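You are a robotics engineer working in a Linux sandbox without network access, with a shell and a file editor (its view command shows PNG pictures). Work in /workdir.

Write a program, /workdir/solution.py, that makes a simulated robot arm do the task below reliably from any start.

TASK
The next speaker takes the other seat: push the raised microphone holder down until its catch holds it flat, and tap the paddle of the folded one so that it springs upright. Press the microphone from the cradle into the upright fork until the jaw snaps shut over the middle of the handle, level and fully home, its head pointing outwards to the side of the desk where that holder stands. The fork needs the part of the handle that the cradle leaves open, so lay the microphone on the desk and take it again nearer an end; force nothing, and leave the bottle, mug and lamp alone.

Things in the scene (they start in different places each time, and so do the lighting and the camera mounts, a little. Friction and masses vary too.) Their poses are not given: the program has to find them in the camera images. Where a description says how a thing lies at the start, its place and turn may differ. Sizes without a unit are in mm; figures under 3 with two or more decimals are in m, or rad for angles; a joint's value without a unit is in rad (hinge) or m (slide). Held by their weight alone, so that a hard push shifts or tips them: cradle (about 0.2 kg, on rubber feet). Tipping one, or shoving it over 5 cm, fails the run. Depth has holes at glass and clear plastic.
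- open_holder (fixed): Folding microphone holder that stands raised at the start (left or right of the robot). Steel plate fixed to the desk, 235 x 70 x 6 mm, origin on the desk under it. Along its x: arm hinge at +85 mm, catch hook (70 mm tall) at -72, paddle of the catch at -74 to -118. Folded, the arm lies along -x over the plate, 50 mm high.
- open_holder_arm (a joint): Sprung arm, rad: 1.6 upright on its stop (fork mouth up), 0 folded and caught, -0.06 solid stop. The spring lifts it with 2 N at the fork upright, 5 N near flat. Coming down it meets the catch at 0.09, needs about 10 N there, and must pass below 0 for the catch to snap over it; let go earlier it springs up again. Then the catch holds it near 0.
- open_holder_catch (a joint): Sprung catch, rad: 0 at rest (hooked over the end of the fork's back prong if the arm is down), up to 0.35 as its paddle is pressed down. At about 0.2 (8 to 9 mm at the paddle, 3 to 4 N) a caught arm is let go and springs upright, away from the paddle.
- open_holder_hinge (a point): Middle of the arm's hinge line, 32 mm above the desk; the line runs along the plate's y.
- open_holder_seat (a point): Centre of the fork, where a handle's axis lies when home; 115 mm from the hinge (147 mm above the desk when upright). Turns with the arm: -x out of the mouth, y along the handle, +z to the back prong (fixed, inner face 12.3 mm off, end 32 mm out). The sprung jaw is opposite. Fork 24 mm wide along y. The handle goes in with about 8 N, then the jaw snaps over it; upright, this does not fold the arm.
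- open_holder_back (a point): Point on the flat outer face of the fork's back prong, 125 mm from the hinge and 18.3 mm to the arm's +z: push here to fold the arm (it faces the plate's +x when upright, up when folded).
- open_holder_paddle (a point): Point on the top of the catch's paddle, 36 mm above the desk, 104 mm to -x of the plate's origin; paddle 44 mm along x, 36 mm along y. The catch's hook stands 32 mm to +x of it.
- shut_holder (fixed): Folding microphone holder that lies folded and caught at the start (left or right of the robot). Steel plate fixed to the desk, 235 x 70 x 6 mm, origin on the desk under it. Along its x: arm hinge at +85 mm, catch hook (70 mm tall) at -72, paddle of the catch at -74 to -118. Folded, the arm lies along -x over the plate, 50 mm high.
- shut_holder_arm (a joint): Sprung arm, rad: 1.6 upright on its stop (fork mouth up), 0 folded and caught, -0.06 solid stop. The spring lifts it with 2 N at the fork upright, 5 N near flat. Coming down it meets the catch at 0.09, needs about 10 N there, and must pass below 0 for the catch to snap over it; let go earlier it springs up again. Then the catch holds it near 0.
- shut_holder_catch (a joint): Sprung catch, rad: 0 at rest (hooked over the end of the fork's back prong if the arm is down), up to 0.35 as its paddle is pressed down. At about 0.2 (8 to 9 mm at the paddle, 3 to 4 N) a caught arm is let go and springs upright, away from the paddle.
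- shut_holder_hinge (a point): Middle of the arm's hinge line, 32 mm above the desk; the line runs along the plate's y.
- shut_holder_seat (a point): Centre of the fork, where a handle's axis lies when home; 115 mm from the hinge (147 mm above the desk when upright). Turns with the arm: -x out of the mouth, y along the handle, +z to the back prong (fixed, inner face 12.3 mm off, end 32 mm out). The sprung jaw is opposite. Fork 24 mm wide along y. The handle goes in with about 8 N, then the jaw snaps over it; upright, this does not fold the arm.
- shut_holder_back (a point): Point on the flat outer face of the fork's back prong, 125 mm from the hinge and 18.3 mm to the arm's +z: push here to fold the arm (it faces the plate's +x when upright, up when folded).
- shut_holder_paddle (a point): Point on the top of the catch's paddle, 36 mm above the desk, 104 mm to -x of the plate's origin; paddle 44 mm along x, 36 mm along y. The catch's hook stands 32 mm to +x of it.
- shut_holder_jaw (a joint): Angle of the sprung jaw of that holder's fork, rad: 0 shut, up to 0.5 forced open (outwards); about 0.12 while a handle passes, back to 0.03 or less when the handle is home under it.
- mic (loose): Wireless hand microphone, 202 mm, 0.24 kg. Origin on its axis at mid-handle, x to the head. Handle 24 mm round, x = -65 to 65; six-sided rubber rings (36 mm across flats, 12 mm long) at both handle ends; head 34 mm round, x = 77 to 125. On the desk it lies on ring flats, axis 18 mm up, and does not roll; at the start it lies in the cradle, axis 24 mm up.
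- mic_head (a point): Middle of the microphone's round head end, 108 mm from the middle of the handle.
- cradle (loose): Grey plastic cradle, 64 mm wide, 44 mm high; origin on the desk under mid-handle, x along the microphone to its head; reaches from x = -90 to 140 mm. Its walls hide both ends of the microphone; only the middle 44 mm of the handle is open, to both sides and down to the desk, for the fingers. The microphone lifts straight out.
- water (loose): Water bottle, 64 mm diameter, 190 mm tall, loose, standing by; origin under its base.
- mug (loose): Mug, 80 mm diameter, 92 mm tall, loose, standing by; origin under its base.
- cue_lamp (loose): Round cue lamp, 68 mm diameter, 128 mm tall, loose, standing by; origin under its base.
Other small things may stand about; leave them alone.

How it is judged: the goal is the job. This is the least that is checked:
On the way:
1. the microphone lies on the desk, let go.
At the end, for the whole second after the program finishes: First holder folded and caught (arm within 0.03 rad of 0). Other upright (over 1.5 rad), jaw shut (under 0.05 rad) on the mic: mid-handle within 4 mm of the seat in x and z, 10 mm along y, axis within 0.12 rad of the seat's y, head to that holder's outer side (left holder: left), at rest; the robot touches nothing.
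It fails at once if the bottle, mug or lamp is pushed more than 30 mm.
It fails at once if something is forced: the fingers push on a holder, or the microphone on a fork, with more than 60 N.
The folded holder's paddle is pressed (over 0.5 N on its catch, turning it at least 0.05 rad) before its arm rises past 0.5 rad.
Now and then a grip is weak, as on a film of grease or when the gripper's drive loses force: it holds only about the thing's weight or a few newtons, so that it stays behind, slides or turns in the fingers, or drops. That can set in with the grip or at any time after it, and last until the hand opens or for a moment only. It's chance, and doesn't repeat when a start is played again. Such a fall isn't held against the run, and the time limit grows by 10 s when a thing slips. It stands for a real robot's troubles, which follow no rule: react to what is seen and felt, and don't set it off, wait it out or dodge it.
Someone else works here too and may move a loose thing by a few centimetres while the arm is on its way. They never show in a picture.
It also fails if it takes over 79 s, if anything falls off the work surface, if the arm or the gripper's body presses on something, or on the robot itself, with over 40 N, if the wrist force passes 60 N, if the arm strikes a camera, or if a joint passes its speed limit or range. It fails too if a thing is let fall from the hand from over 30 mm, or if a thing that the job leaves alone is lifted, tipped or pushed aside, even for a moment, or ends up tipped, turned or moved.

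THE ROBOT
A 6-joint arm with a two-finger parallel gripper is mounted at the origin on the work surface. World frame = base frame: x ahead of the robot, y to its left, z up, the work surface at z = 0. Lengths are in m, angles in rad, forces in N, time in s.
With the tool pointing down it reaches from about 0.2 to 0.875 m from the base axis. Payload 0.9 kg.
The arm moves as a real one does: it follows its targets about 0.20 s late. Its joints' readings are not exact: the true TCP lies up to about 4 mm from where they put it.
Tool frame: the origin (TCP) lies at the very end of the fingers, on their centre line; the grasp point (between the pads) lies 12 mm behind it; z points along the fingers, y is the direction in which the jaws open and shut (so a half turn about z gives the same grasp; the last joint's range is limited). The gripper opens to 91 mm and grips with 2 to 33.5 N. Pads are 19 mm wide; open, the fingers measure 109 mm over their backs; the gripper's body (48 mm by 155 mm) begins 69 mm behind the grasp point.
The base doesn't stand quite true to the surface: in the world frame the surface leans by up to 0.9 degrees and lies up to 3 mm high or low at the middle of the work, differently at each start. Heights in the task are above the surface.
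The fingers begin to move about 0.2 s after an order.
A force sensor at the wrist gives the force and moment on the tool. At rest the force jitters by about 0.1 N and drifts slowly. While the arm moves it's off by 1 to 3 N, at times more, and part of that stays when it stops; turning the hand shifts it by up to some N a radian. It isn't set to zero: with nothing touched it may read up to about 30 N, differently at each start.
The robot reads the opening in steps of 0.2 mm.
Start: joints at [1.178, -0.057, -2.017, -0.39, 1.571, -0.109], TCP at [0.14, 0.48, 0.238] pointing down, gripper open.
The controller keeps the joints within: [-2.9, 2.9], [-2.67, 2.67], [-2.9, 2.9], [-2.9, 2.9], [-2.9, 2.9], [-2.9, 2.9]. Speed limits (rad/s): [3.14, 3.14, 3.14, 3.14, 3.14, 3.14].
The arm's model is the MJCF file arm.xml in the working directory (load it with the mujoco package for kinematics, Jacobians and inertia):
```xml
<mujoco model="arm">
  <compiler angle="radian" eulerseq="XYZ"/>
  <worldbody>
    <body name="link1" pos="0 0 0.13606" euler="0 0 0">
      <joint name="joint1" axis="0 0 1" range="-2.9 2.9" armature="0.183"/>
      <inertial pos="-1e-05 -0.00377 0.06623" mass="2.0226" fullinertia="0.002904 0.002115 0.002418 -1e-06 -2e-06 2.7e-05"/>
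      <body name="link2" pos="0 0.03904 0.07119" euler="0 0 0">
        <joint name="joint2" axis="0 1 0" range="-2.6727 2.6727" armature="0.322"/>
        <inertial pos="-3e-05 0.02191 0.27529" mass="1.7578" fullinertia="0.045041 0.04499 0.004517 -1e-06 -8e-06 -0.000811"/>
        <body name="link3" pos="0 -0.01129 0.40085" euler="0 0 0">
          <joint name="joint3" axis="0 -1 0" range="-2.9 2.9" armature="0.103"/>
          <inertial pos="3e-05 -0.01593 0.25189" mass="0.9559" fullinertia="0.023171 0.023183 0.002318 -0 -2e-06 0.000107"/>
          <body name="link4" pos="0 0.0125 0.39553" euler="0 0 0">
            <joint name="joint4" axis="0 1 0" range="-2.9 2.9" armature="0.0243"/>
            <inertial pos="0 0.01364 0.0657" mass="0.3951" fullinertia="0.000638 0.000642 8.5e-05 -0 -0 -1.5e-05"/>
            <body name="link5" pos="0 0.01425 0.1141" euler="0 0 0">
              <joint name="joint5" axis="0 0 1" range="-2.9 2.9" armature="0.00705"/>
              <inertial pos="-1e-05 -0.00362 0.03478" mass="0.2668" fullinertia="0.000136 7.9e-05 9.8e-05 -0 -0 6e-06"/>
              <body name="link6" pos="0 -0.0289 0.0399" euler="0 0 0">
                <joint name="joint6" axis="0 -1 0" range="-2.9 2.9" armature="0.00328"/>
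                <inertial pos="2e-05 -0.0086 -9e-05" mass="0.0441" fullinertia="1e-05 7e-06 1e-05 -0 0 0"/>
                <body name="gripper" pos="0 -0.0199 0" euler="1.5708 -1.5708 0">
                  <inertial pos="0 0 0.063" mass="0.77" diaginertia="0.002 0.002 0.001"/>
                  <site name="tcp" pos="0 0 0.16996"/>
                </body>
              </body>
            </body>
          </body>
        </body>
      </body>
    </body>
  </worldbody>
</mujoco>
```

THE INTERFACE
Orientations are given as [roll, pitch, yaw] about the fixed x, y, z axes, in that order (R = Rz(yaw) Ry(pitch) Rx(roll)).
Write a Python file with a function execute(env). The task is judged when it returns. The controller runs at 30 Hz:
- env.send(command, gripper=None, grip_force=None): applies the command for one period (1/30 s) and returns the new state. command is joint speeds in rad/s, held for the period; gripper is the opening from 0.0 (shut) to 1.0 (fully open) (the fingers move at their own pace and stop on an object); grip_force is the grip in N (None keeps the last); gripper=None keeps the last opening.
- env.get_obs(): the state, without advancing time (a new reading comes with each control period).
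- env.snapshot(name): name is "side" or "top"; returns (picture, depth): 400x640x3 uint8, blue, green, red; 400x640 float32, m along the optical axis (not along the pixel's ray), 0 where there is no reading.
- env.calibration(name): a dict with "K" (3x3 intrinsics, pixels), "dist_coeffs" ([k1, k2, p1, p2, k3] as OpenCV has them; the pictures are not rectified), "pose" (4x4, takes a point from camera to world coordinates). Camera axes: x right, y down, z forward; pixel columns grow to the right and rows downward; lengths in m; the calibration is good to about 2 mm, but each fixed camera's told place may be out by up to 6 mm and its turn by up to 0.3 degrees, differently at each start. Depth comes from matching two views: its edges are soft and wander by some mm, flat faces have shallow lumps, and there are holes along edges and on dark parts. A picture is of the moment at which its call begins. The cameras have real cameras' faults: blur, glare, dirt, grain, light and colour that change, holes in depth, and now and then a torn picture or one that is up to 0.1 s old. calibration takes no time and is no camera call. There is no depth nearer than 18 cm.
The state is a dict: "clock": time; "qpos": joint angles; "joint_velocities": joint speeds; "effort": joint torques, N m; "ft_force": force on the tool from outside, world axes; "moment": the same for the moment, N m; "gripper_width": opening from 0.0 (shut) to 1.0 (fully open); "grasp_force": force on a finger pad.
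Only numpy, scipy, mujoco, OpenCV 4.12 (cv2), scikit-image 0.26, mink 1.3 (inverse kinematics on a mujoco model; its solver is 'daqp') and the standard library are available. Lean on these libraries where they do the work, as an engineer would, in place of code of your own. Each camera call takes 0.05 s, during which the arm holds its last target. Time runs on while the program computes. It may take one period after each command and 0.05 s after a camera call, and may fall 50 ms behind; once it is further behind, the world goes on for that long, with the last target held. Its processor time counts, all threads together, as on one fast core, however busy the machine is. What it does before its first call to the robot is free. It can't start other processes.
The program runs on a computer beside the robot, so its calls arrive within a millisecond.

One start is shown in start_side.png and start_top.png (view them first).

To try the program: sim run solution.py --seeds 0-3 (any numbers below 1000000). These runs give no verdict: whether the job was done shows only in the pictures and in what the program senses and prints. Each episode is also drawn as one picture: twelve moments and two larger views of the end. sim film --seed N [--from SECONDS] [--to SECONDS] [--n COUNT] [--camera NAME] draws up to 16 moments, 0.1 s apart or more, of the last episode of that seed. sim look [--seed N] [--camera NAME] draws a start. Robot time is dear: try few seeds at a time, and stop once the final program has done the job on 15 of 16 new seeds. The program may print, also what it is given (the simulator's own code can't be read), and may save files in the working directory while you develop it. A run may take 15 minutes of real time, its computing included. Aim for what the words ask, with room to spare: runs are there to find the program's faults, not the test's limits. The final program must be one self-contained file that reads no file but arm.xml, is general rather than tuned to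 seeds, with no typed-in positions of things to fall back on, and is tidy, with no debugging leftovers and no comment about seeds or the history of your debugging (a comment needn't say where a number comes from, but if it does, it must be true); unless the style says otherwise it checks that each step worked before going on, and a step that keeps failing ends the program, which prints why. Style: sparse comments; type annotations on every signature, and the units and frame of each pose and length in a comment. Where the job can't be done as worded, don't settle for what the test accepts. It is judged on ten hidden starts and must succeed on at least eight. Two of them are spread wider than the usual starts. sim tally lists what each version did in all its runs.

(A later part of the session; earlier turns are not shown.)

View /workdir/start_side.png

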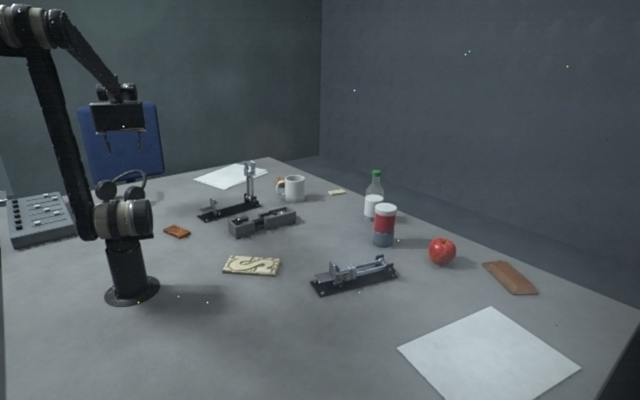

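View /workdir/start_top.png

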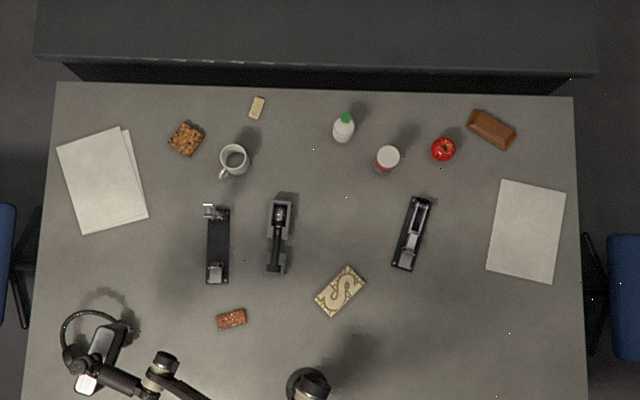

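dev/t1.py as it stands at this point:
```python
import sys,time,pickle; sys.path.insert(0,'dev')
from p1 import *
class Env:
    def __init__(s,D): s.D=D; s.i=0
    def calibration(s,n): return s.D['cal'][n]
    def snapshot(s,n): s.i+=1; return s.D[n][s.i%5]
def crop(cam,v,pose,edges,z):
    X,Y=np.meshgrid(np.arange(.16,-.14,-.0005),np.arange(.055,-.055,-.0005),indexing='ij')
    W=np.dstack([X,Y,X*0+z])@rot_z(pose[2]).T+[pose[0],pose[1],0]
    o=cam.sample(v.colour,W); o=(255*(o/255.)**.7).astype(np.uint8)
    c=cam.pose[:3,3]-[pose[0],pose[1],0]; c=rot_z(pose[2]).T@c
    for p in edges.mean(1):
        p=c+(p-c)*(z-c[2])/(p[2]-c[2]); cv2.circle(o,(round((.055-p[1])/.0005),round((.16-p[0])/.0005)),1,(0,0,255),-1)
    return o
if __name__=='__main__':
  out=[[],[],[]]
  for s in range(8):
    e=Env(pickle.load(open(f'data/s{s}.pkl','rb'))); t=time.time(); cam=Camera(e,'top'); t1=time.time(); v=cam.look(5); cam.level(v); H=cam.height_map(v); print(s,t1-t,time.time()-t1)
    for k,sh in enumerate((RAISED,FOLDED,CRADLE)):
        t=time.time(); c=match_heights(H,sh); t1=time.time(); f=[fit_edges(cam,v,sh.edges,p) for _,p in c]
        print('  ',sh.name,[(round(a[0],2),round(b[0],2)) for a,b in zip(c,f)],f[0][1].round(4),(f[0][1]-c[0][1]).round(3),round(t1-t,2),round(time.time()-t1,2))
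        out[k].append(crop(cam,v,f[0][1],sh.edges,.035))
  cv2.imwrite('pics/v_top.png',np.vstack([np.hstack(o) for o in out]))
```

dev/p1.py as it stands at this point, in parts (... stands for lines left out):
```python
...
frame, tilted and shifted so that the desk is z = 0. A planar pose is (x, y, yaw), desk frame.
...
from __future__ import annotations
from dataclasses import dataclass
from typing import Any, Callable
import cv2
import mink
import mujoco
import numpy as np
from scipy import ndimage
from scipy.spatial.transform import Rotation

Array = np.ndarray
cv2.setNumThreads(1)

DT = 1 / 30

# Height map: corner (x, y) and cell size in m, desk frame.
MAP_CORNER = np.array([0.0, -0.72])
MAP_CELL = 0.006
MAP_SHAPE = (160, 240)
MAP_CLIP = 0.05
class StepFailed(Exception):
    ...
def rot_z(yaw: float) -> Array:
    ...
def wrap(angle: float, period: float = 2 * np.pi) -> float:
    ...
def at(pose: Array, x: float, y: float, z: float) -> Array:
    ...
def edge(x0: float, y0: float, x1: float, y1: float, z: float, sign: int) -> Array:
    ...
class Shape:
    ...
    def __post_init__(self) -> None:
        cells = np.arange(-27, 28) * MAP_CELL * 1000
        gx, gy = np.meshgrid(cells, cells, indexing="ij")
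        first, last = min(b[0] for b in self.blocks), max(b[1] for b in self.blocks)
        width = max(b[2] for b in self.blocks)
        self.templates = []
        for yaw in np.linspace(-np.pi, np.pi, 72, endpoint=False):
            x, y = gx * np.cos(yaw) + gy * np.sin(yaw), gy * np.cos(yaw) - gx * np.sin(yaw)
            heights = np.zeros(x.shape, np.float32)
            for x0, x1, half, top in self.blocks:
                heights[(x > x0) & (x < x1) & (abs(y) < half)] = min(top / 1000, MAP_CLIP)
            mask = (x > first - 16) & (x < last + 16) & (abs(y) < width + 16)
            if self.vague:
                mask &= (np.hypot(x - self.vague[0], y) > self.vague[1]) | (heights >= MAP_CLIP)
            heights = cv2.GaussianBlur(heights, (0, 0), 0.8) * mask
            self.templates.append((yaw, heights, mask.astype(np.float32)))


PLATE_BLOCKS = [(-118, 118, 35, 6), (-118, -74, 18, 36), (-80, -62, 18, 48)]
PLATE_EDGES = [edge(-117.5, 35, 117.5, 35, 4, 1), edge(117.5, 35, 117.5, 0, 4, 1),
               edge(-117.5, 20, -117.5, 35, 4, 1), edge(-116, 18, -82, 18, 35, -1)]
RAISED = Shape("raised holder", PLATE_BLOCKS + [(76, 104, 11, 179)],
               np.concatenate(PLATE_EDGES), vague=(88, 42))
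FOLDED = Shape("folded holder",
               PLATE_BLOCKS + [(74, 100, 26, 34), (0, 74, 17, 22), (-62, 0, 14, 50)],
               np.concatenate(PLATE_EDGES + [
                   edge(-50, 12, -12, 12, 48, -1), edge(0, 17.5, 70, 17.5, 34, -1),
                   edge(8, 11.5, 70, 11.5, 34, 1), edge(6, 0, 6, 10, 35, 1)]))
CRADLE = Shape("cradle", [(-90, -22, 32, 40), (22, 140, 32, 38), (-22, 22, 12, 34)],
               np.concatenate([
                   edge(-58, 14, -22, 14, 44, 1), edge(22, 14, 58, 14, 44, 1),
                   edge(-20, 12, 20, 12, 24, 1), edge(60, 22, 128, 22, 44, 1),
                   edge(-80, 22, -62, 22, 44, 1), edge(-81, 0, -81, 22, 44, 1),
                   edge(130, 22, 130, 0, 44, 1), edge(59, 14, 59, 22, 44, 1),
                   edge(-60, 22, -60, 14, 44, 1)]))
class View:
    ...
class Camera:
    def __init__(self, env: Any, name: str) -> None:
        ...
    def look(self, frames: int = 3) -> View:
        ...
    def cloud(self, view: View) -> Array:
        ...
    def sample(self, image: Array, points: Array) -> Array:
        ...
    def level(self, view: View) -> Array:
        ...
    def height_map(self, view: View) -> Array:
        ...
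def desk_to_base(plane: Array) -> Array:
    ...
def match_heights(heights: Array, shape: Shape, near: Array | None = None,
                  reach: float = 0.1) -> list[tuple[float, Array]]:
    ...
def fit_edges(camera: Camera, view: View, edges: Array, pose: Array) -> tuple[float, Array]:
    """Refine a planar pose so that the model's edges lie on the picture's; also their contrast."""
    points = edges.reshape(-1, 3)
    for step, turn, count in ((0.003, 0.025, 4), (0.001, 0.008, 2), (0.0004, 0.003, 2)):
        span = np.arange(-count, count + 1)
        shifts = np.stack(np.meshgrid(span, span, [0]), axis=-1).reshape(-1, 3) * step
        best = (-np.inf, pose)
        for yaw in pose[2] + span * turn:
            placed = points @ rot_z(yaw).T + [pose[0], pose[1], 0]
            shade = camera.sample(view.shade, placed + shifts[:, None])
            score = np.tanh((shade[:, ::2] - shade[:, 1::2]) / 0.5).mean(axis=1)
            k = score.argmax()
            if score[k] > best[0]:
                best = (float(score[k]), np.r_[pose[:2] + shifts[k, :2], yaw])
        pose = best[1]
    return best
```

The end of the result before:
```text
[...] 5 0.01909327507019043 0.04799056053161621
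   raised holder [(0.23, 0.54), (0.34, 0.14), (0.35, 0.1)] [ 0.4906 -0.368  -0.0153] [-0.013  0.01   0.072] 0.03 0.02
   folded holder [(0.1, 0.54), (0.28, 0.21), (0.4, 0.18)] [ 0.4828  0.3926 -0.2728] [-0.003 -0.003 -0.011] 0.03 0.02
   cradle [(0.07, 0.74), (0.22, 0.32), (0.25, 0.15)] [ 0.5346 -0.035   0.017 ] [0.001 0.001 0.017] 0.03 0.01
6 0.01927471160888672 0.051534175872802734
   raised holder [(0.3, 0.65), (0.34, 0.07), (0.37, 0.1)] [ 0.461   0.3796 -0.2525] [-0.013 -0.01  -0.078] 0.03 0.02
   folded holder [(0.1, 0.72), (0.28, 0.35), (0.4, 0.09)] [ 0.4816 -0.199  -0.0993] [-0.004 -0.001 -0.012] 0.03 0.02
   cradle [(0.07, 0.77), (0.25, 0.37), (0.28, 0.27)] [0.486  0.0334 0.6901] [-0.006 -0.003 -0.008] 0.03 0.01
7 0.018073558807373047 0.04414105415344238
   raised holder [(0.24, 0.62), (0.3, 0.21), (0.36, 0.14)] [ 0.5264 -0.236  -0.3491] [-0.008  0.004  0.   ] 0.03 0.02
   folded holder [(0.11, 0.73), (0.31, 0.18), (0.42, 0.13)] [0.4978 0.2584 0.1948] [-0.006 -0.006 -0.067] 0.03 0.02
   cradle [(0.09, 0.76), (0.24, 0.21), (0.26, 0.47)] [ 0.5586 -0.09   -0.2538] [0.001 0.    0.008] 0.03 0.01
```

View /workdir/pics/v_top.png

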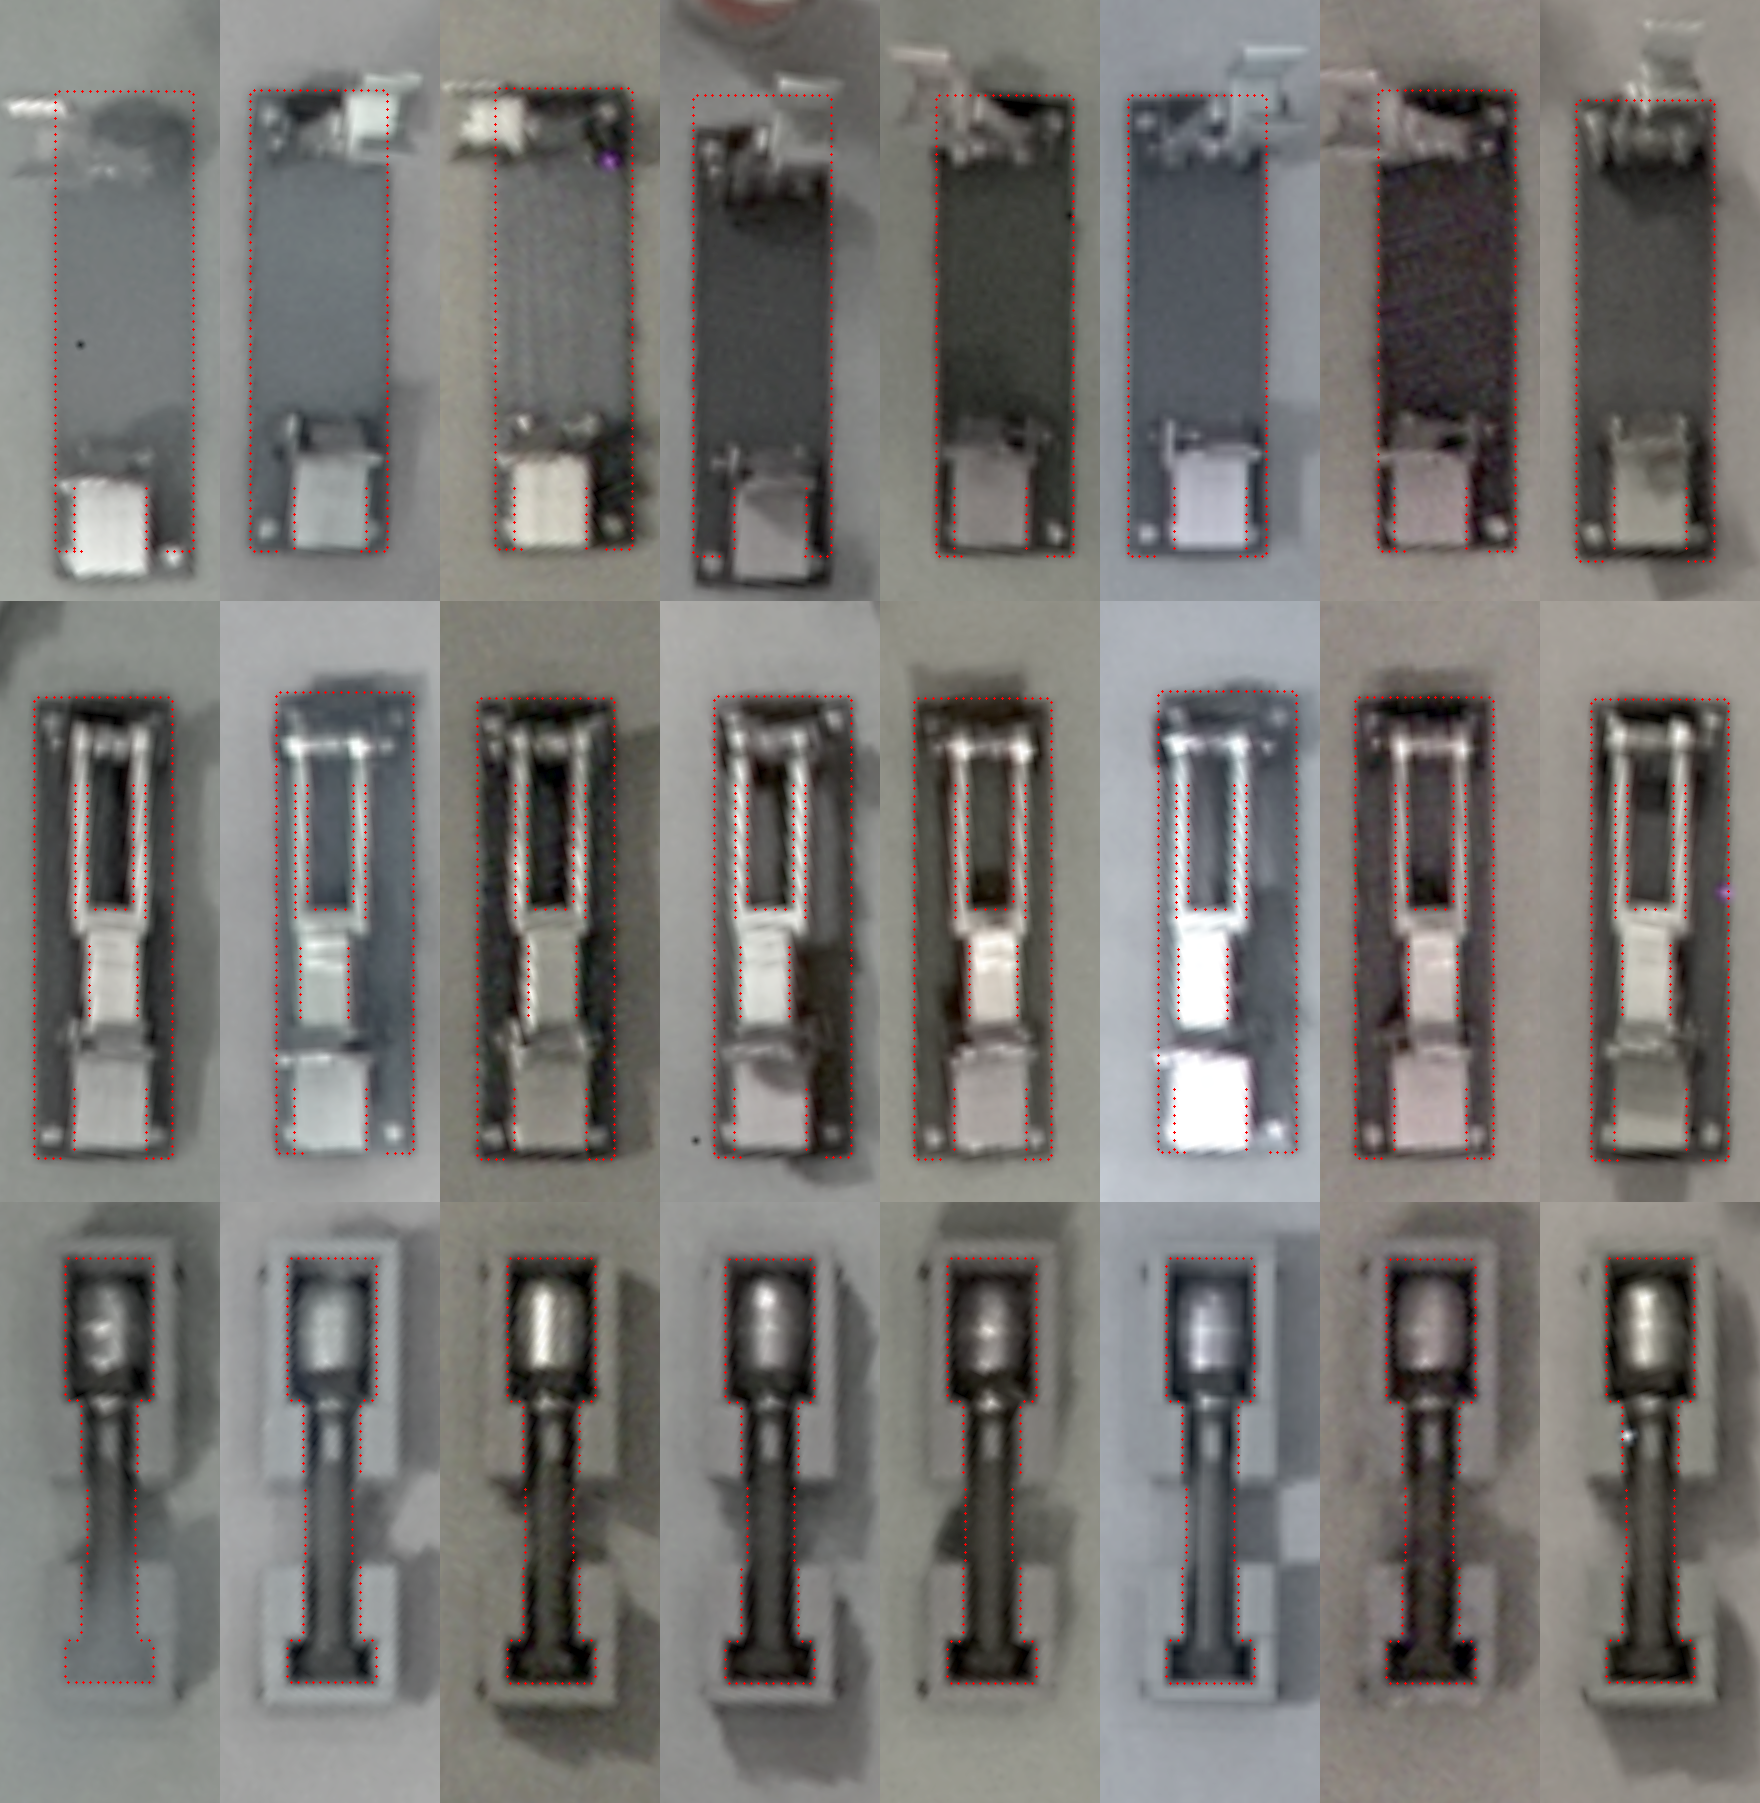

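```bash
cd /workdir; sed -i 's/((0.003, 0.025, 4), (0.001/((0.003, 0.025, 7), (0.001/; s/\[(76, 104, 11, 179)\]/[(70, 110, 13, 179)]/; s/vague=(88, 42)/vague=(90, 42)/' dev/p1.py; python dev/t1.py | grep raised
cat > dev/p2.py <<'E'


# ---------------------------------------------------------------- moving

class Arm:
    """Drives the tool, fingers down, through poses (x, y, z, yaw) of the TCP in the desk frame.

    The jaws open along the y axis of a frame turned by yaw.
    """

    def __init__(self, env: Any, model: mujoco.MjModel) -> None:
        self.env = env
        self.state = env.get_obs()
        self.target = mink.Configuration(model, self.state["qpos"].copy())
        self.actual = mink.Configuration(model)
        self.task = mink.FrameTask("tcp", "site", position_cost=1.0, orientation_cost=0.3)
        self.limits = [mink.ConfigurationLimit(model)]
        self.frame = np.eye(4)  # desk frame to base frame
        self.opening, self.grip = OPEN, 10.0
        self.zero = self.state["ft_force"].copy()

    def _pose_of(self, configuration: mink.Configuration) -> Array:
        tool = np.linalg.inv(self.frame) @ configuration.get_transform_frame_to_world(
            "tcp", "site").as_matrix()
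        return np.r_[tool[:3, 3], wrap(np.arctan2(tool[1, 0], tool[0, 0]) - YAW_MIDDLE) + YAW_MIDDLE]

    @property
    def goal(self) -> Array:
        return self._pose_of(self.target)

    @property
    def pose(self) -> Array:
        self.actual.update(self.state["qpos"])
        return self._pose_of(self.actual)

    @property
    def force(self) -> Array:
        return self.state["ft_force"] - self.zero

    @property
    def width(self) -> float:
        return self.state["gripper_width"] * OPEN

    def step(self, pose: Array | None = None) -> None:
        """One control period towards a pose, or standing still."""
        speeds = np.zeros(6)
        if pose is not None:
            tool = np.eye(4)
            tool[:3, :3], tool[:3, 3] = rot_z(pose[3]) @ np.diag([1, -1, -1]), pose[:3]
            self.task.set_target(mink.SE3.from_matrix(self.frame @ tool))
            before = self.target.q
            for _ in range(2):
                self.target.integrate_inplace(mink.solve_ik(
                    self.target, [self.task], DT, "daqp", damping=1e-6, limits=self.limits), DT)
            speeds = (self.target.q - before) / DT
            speeds /= max(1.0, abs(speeds).max() / JOINT_SPEED)
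            self.target.update(before + speeds * DT)
        self.state = self.env.send(speeds, self.opening / OPEN, self.grip)

    def wait(self, duration: float) -> None:
        for _ in range(round(duration / DT)):
            self.step()

    def tare(self) -> None:
        readings = []
        for _ in range(3):
            self.step()
            readings.append(self.state["ft_force"])
        self.zero = np.mean(readings, axis=0)

    def follow(self, path: list[Array], speed: float = 0.4) -> None:
        points = np.array([self.goal] + path)
        gaps = np.diff(points, axis=0)
        times = np.r_[0, np.cumsum(np.maximum(np.linalg.norm(gaps[:, :3], axis=1) / speed,
                                              abs(gaps[:, 3]) / 1.8) + 1e-6)]
        ticks = np.arange(0, times[-1] + DT, DT)
        track = np.stack([np.interp(ticks, times, column) for column in points.T], axis=1)
        track = np.pad(track, ((5, 5), (0, 0)), mode="edge")
        track = ndimage.convolve1d(track, np.hanning(13) / np.hanning(13).sum(), axis=0, mode="nearest")
        for pose in track:
            self.step(pose)
E
sed -i 's/^DT = 1 \/ 30/DT = 1 \/ 30\nOPEN = 0.091\nJOINT_SPEED = 2.4\nYAW_MIDDLE = 0.0/' dev/p1.py
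cat > dev/k.py <<'E'
import mujoco,numpy as np
m=mujoco.MjModel.from_xml_path('arm.xml'); d=mujoco.MjData(m)
for q in ([1.178,-0.057,-2.017,-0.39,1.571,-0.109],[0,-0.057,-2.017,-0.39,1.571,0],[0,-0.057,-2.017,-0.39,1.571,.5]):
    d.qpos[:]=q; mujoco.mj_forward(m,d); print(d.site_xpos[0],d.site_xmat[0].round(2)); print(d.xpos.round(3))
E
python dev/k.py
```

```text
   raised holder [(0.19, 0.32), (0.42, 0.13), (0.45, 0.15)] [ 0.4796  0.304  -0.3868] [-0.012 -0.008 -0.125] 0.03 0.05
   raised holder [(0.11, 0.35), (0.37, 0.12), (0.42, 0.08)] [ 0.381  -0.2906  0.1343] [-0.003  0.009  0.047] 0.03 0.05
   raised holder [(0.15, 0.4), (0.39, 0.16), (0.42, 0.06)] [ 0.455   0.295  -0.4441] [-0.007 -0.011 -0.095] 0.03 0.05
   raised holder [(0.17, 0.61), (0.29, 0.1), (0.36, 0.58)] [ 0.523  -0.233   0.1453] [-0.017  0.001  0.058] 0.03 0.05
   raised holder [(0.24, 0.64), (0.43, 0.04), (0.43, 0.09)] [0.4616 0.3486 0.0875] [-0.012 -0.011 -0.087] 0.03 0.05
   raised holder [(0.18, 0.54), (0.32, 0.1), (0.34, 0.07)] [ 0.4906 -0.368  -0.0153] [-0.013  0.01   0.072] 0.03 0.05
   raised holder [(0.23, 0.65), (0.42, 0.08), (0.45, 0.12)] [ 0.461   0.3796 -0.2525] [-0.013 -0.01  -0.078] 0.03 0.05
   raised holder [(0.17, 0.62), (0.33, 0.22), (0.33, 0.19)] [ 0.5264 -0.236  -0.3491] [-0.008  0.004  0.   ] 0.03 0.05
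[0.139957   0.48029314 0.23872715] [ 0.28  0.96  0.    0.96 -0.28  0.    0.   -0.   -1.  ]
[[ 0.     0.     0.   ]
 [ 0.     0.     0.136]
 [-0.036  0.015  0.207]
 [-0.034 -0.01   0.607]
 [ 0.094  0.332  0.457]
 [ 0.125  0.443  0.457]
 [ 0.14   0.48   0.429]
 [ 0.14   0.48   0.409]]
[0.49728699 0.05454518 0.23872715] [ 1. -0.  0. -0. -1.  0.  0. -0. -1.]
[[ 0.     0.     0.   ]
 [ 0.     0.     0.136]
 [ 0.     0.039  0.207]
 [-0.023  0.028  0.607]
 [ 0.343  0.04   0.457]
 [ 0.457  0.054  0.457]
 [ 0.497  0.055  0.429]
 [ 0.497  0.055  0.409]]
[0.49728729 0.0545451  0.23872715] [ 0.88 -0.48  0.   -0.48 -0.88  0.    0.   -0.   -1.  ]
[[ 0.     0.     0.   ]
 [ 0.     0.     0.136]
 [ 0.     0.039  0.207]
 [-0.023  0.028  0.607]
 [ 0.343  0.04   0.457]
 [ 0.457  0.054  0.457]
 [ 0.497  0.055  0.429]
 [ 0.497  0.055  0.409]]
```

```bash
cd /workdir; sed -i 's/((0.003, 0.025, 7), (0.001/((0.003, 0.025, 7), (0.002, 0.02, 3), (0.001/' dev/p1.py
cat > dev/e1.py <<'E'

import pickle
LOG=[];MARK=[]
def execute(env):
    model=mujoco.MjModel.from_xml_path('arm.xml')
    top,side=Camera(env,'top'),Camera(env,'side')
    arm=Arm(env,model)
    st=arm.step
    def step(pose=None):
        st(pose); s=arm.state; LOG.append(np.r_[s['clock'],arm.goal,arm.pose,s['ft_force'],s['moment'],arm.width,s['grasp_force'],arm.opening])
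    arm.step=step
    def mark(n): MARK.append((arm.state['clock'],n)); print(round(arm.state['clock'],2),n,arm.pose.round(4),arm.force.round(1))
    v=top.look(5); vs=side.look(3); arm.frame=desk_to_base((top.level(v)+side.level(vs))/2); H=top.height_map(v)
    A,B,C=[fit_edges(top,v,s.edges,match_heights(H,s)[0][1])[1] for s in (RAISED,FOLDED,CRADLE)]
    print(A,B,C)
    P=lambda h,x,y,z,t=0: np.r_[at(h,x,y,z),h[2]+t]
    def arc(th,r=.125): return P(A,.085-r*np.cos(th)+.0183*np.sin(th)+.0095,0,.032+r*np.sin(th)+.0183*np.cos(th))
    def guard(d,speed,lim,dist):
        g=arm.goal
        for k in range(int(dist/speed/DT)):
            g=g+np.r_[d,0]*speed*DT; arm.step(g)
            if -arm.force@d>lim: return True
    arm.opening=.008
    arm.follow([P(A,.135,0,.23),P(A,.135,0,.16)]); arm.wait(.4); arm.tare(); mark('behind')
    arm.follow([arc(t) for t in np.linspace(1.6,.2,15)],.1); mark('arc')
    guard(np.array([0,0,-1.]),.015,17,.045); mark('stop')
    arm.wait(.5)
    arm.follow([arm.goal+[0,0,.03,0]],.05); arm.wait(.3); mark('up')
    arm.opening=0
    arm.follow([arm.goal*[1,1,0,1]+[0,0,.14,0],P(B,-.106,0,.14),P(B,-.106,0,.052)]); arm.wait(.4); arm.tare(); mark('paddle')
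    guard(np.array([0,0,-1.]),.015,8,.035); mark('pressed'); arm.wait(.5)
    arm.opening=0
    arm.follow([P(B,-.106,0,.21)]); arm.opening=OPEN
    arm.follow([P(B,.078,0,.21,np.pi/2),P(B,.078,0,.162,np.pi/2)]); arm.wait(.4); arm.tare(); mark('pinch x')
    arm.grip=4
    for k in range(70):
        arm.opening-=.001; arm.step()
        if np.hypot(*arm.force[:2])>1.2: break
    mark('hit'); print(arm.width); arm.wait(.5); arm.opening=OPEN; arm.wait(.5)
    arm.follow([P(B,.104,0,.162,0)]); arm.wait(.4); arm.tare(); mark('pinch y')
    arm.opening=0; arm.wait(1.5); mark('hit'); print(arm.width); arm.opening=OPEN; arm.wait(.8)
    arm.follow([P(B,.104,0,.22,0)]);
    arm.follow([P(C,0,0,.22),P(C,0,0,.07)]); arm.wait(.4); arm.tare(); mark('over cradle')
    guard(np.array([0,0,-1.]),.04,6,.058); arm.wait(.3);mark('down')
    arm.grip=33; arm.opening=0; arm.wait(1.5); mark('gripped'); print(arm.width)
    arm.follow([P(C,0,0,.09)],.1); arm.wait(.6); mark('lifted')
    S=np.array([.33,.09,np.pi/2])
    arm.follow([P(S,0,0,.09),P(S,0,0,.025)],.25); arm.wait(.4); arm.tare(); mark('over desk')
    guard(np.array([0,0,-1.]),.015,5,.03); mark('desk'); arm.wait(.5); arm.opening=.06; arm.wait(.8); mark('open')
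    arm.follow([P(S,0,0,.1),np.array([.25,.3,.2,S[2]])]); arm.wait(.3)
    D={'cal':{n:env.calibration(n) for n in('top','side')},'log':np.array(LOG),'mark':MARK}
    for n in('top','side'): D[n]=[env.snapshot(n) for i in range(5)]
    pickle.dump(D,open('data/e1.pkl','wb'))
E
cat dev/p1.py dev/p2.py dev/e1.py > dev/run.py; sim run dev/run.py --seeds 1
cat > dev/plot.py <<'E'
import sys,pickle,numpy as np,cv2
D=pickle.load(open(sys.argv[1],'rb')); L=D['log']; t0,t1=map(float,sys.argv[2:4]); L=L[(L[:,0]>=t0)&(L[:,0]<=t1)]
pan=[('z goal,act mm',L[:,[3,7]]*1e3),('goal-act xyz mm',np.clip((L[:,1:4]-L[:,5:8])*1e3,-10,10)),('F',L[:,9:12]-L[0,9:12]),('M',L[:,12:15]-L[0,12:15]),('width,gf,cmd',L[:,15:18]*[1e3,1,1e3])]
W,Hh=1700,260; im=np.full((Hh*len(pan),W,3),255,np.uint8); X=lambda t:(60+(t-t0)/(t1-t0)*(W-70))
for i,(n,Y) in enumerate(pan):
    lo,hi=Y.min(),Y.max()+1e-6; f=lambda y:(i+1)*Hh-15-(y-lo)/(hi-lo)*(Hh-30)
    for y in np.linspace(lo,hi,6): cv2.line(im,(60,int(f(y))),(W,int(f(y))),(225,)*3); cv2.putText(im,f'{y:.3g}',(2,int(f(y))),0,.45,(0,0,0))
    for t in range(int(t0)+1,int(t1)+1): cv2.line(im,(int(X(t)),i*Hh),(int(X(t)),i*Hh+Hh),(225,)*3); cv2.putText(im,str(t),(int(X(t)),i*Hh+Hh-2),0,.4,(0,0,0))
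    for k in range(Y.shape[1]): cv2.polylines(im,[np.c_[X(L[:,0]),f(Y[:,k])].astype(np.int32)],False,[(0,0,255),(0,160,0),(255,0,0)][k],1,cv2.LINE_AA)
    cv2.putText(im,n,(70,i*Hh+14),0,.5,(0,0,0))
for t,n in D['mark']:
    cv2.putText(im,n,(int(X(t)),32),0,.45,(120,0,120)); cv2.line(im,(int(X(t)),20),(int(X(t)),len(im)),(230,190,230))
cv2.imwrite(sys.argv[4] if len(sys.argv)>4 else 'pics/plot.png',im)
E
python dev/plot.py data/e1.pkl 0 24 pics/plot.png;  python dev/plot.py data/e1.pkl 17 48 pics/plot2.png
```

```text
seed 1: ran (40.18 s, 0.24 s of it while the program computed)
  peaks (forces smoothed over 0.04 s; joint_speed as a share of its limit): {'wrist_N': 38.76, 'joint_speed': 0.65}
  printed:
    [ 0.381      -0.2906      0.13526646] [ 0.398  0.37  -0.05 ] [0.6094     0.0314     0.55659878]
    3.81 behind [ 0.5146 -0.2745  0.1624  0.1323] [-0.2 -0.  -0.2]
    6.14 arc [ 0.3589 -0.2956  0.0814  0.1333] [3.9 0.3 2.3]
    8.11 stop [ 0.3535 -0.2971  0.0495  0.1319] [-12.5   6.7  17.6]
    9.91 up [ 0.3568 -0.2951  0.0764  0.1332] [-0.1 -0.3 -0. ]
    12.84 paddle [ 0.2935  0.3759  0.0543 -0.0498] [ 0.1  0.  -0.1]
    14.84 pressed [ 0.2922  0.3749  0.0257 -0.0515] [-9.  -6.1 11.8]
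    18.07 pinch x [0.4769 0.3663 0.1643 1.5203] [0.2 0.1 0.3]
    19.07 hit [0.4774 0.3654 0.1638 1.5194] [ 1.6  0.4 -0.8]
    0.06803542443518316
    21.84 pinch y [ 0.5029  0.3637  0.1634 -0.0515] [-0.2  0.2 -0. ]
    23.34 hit [ 0.5048  0.3598  0.1631 -0.0574] [-8.2 -7.3  4.2]
    0.031896907216494845
    26.81 over cradle [0.6108 0.0294 0.0726 0.5546] [ 0.1 -0.   0.1]
    28.54 down [0.6104 0.0299 0.0149 0.5551] [-0.  -0.3  0. ]
    30.04 gripped [0.6107 0.0281 0.0148 0.5531] [ 2.1 -1.2  2.7]
    0.023244022812020183
    31.81 lifted [0.6102 0.0289 0.0917 0.5536] [-0.1  0.3 -2.3]
    34.11 over desk [0.3314 0.0896 0.0266 1.5715] [-0.1  0.2 -0.2]
    35.54 desk [0.3314 0.0889 0.0078 1.5692] [-6.9 -1.1 14.1]
    36.84 open [0.3344 0.0885 0.0062 1.5698] [ 3.7 -0.9  6.5]
seed 1 drawn, picture: /workdir/pics/film_9_1.png
1 run
```

View /workdir/pics/film_9_1.png

View /workdir/pics/plot.png

View /workdir/pics/plot2.png

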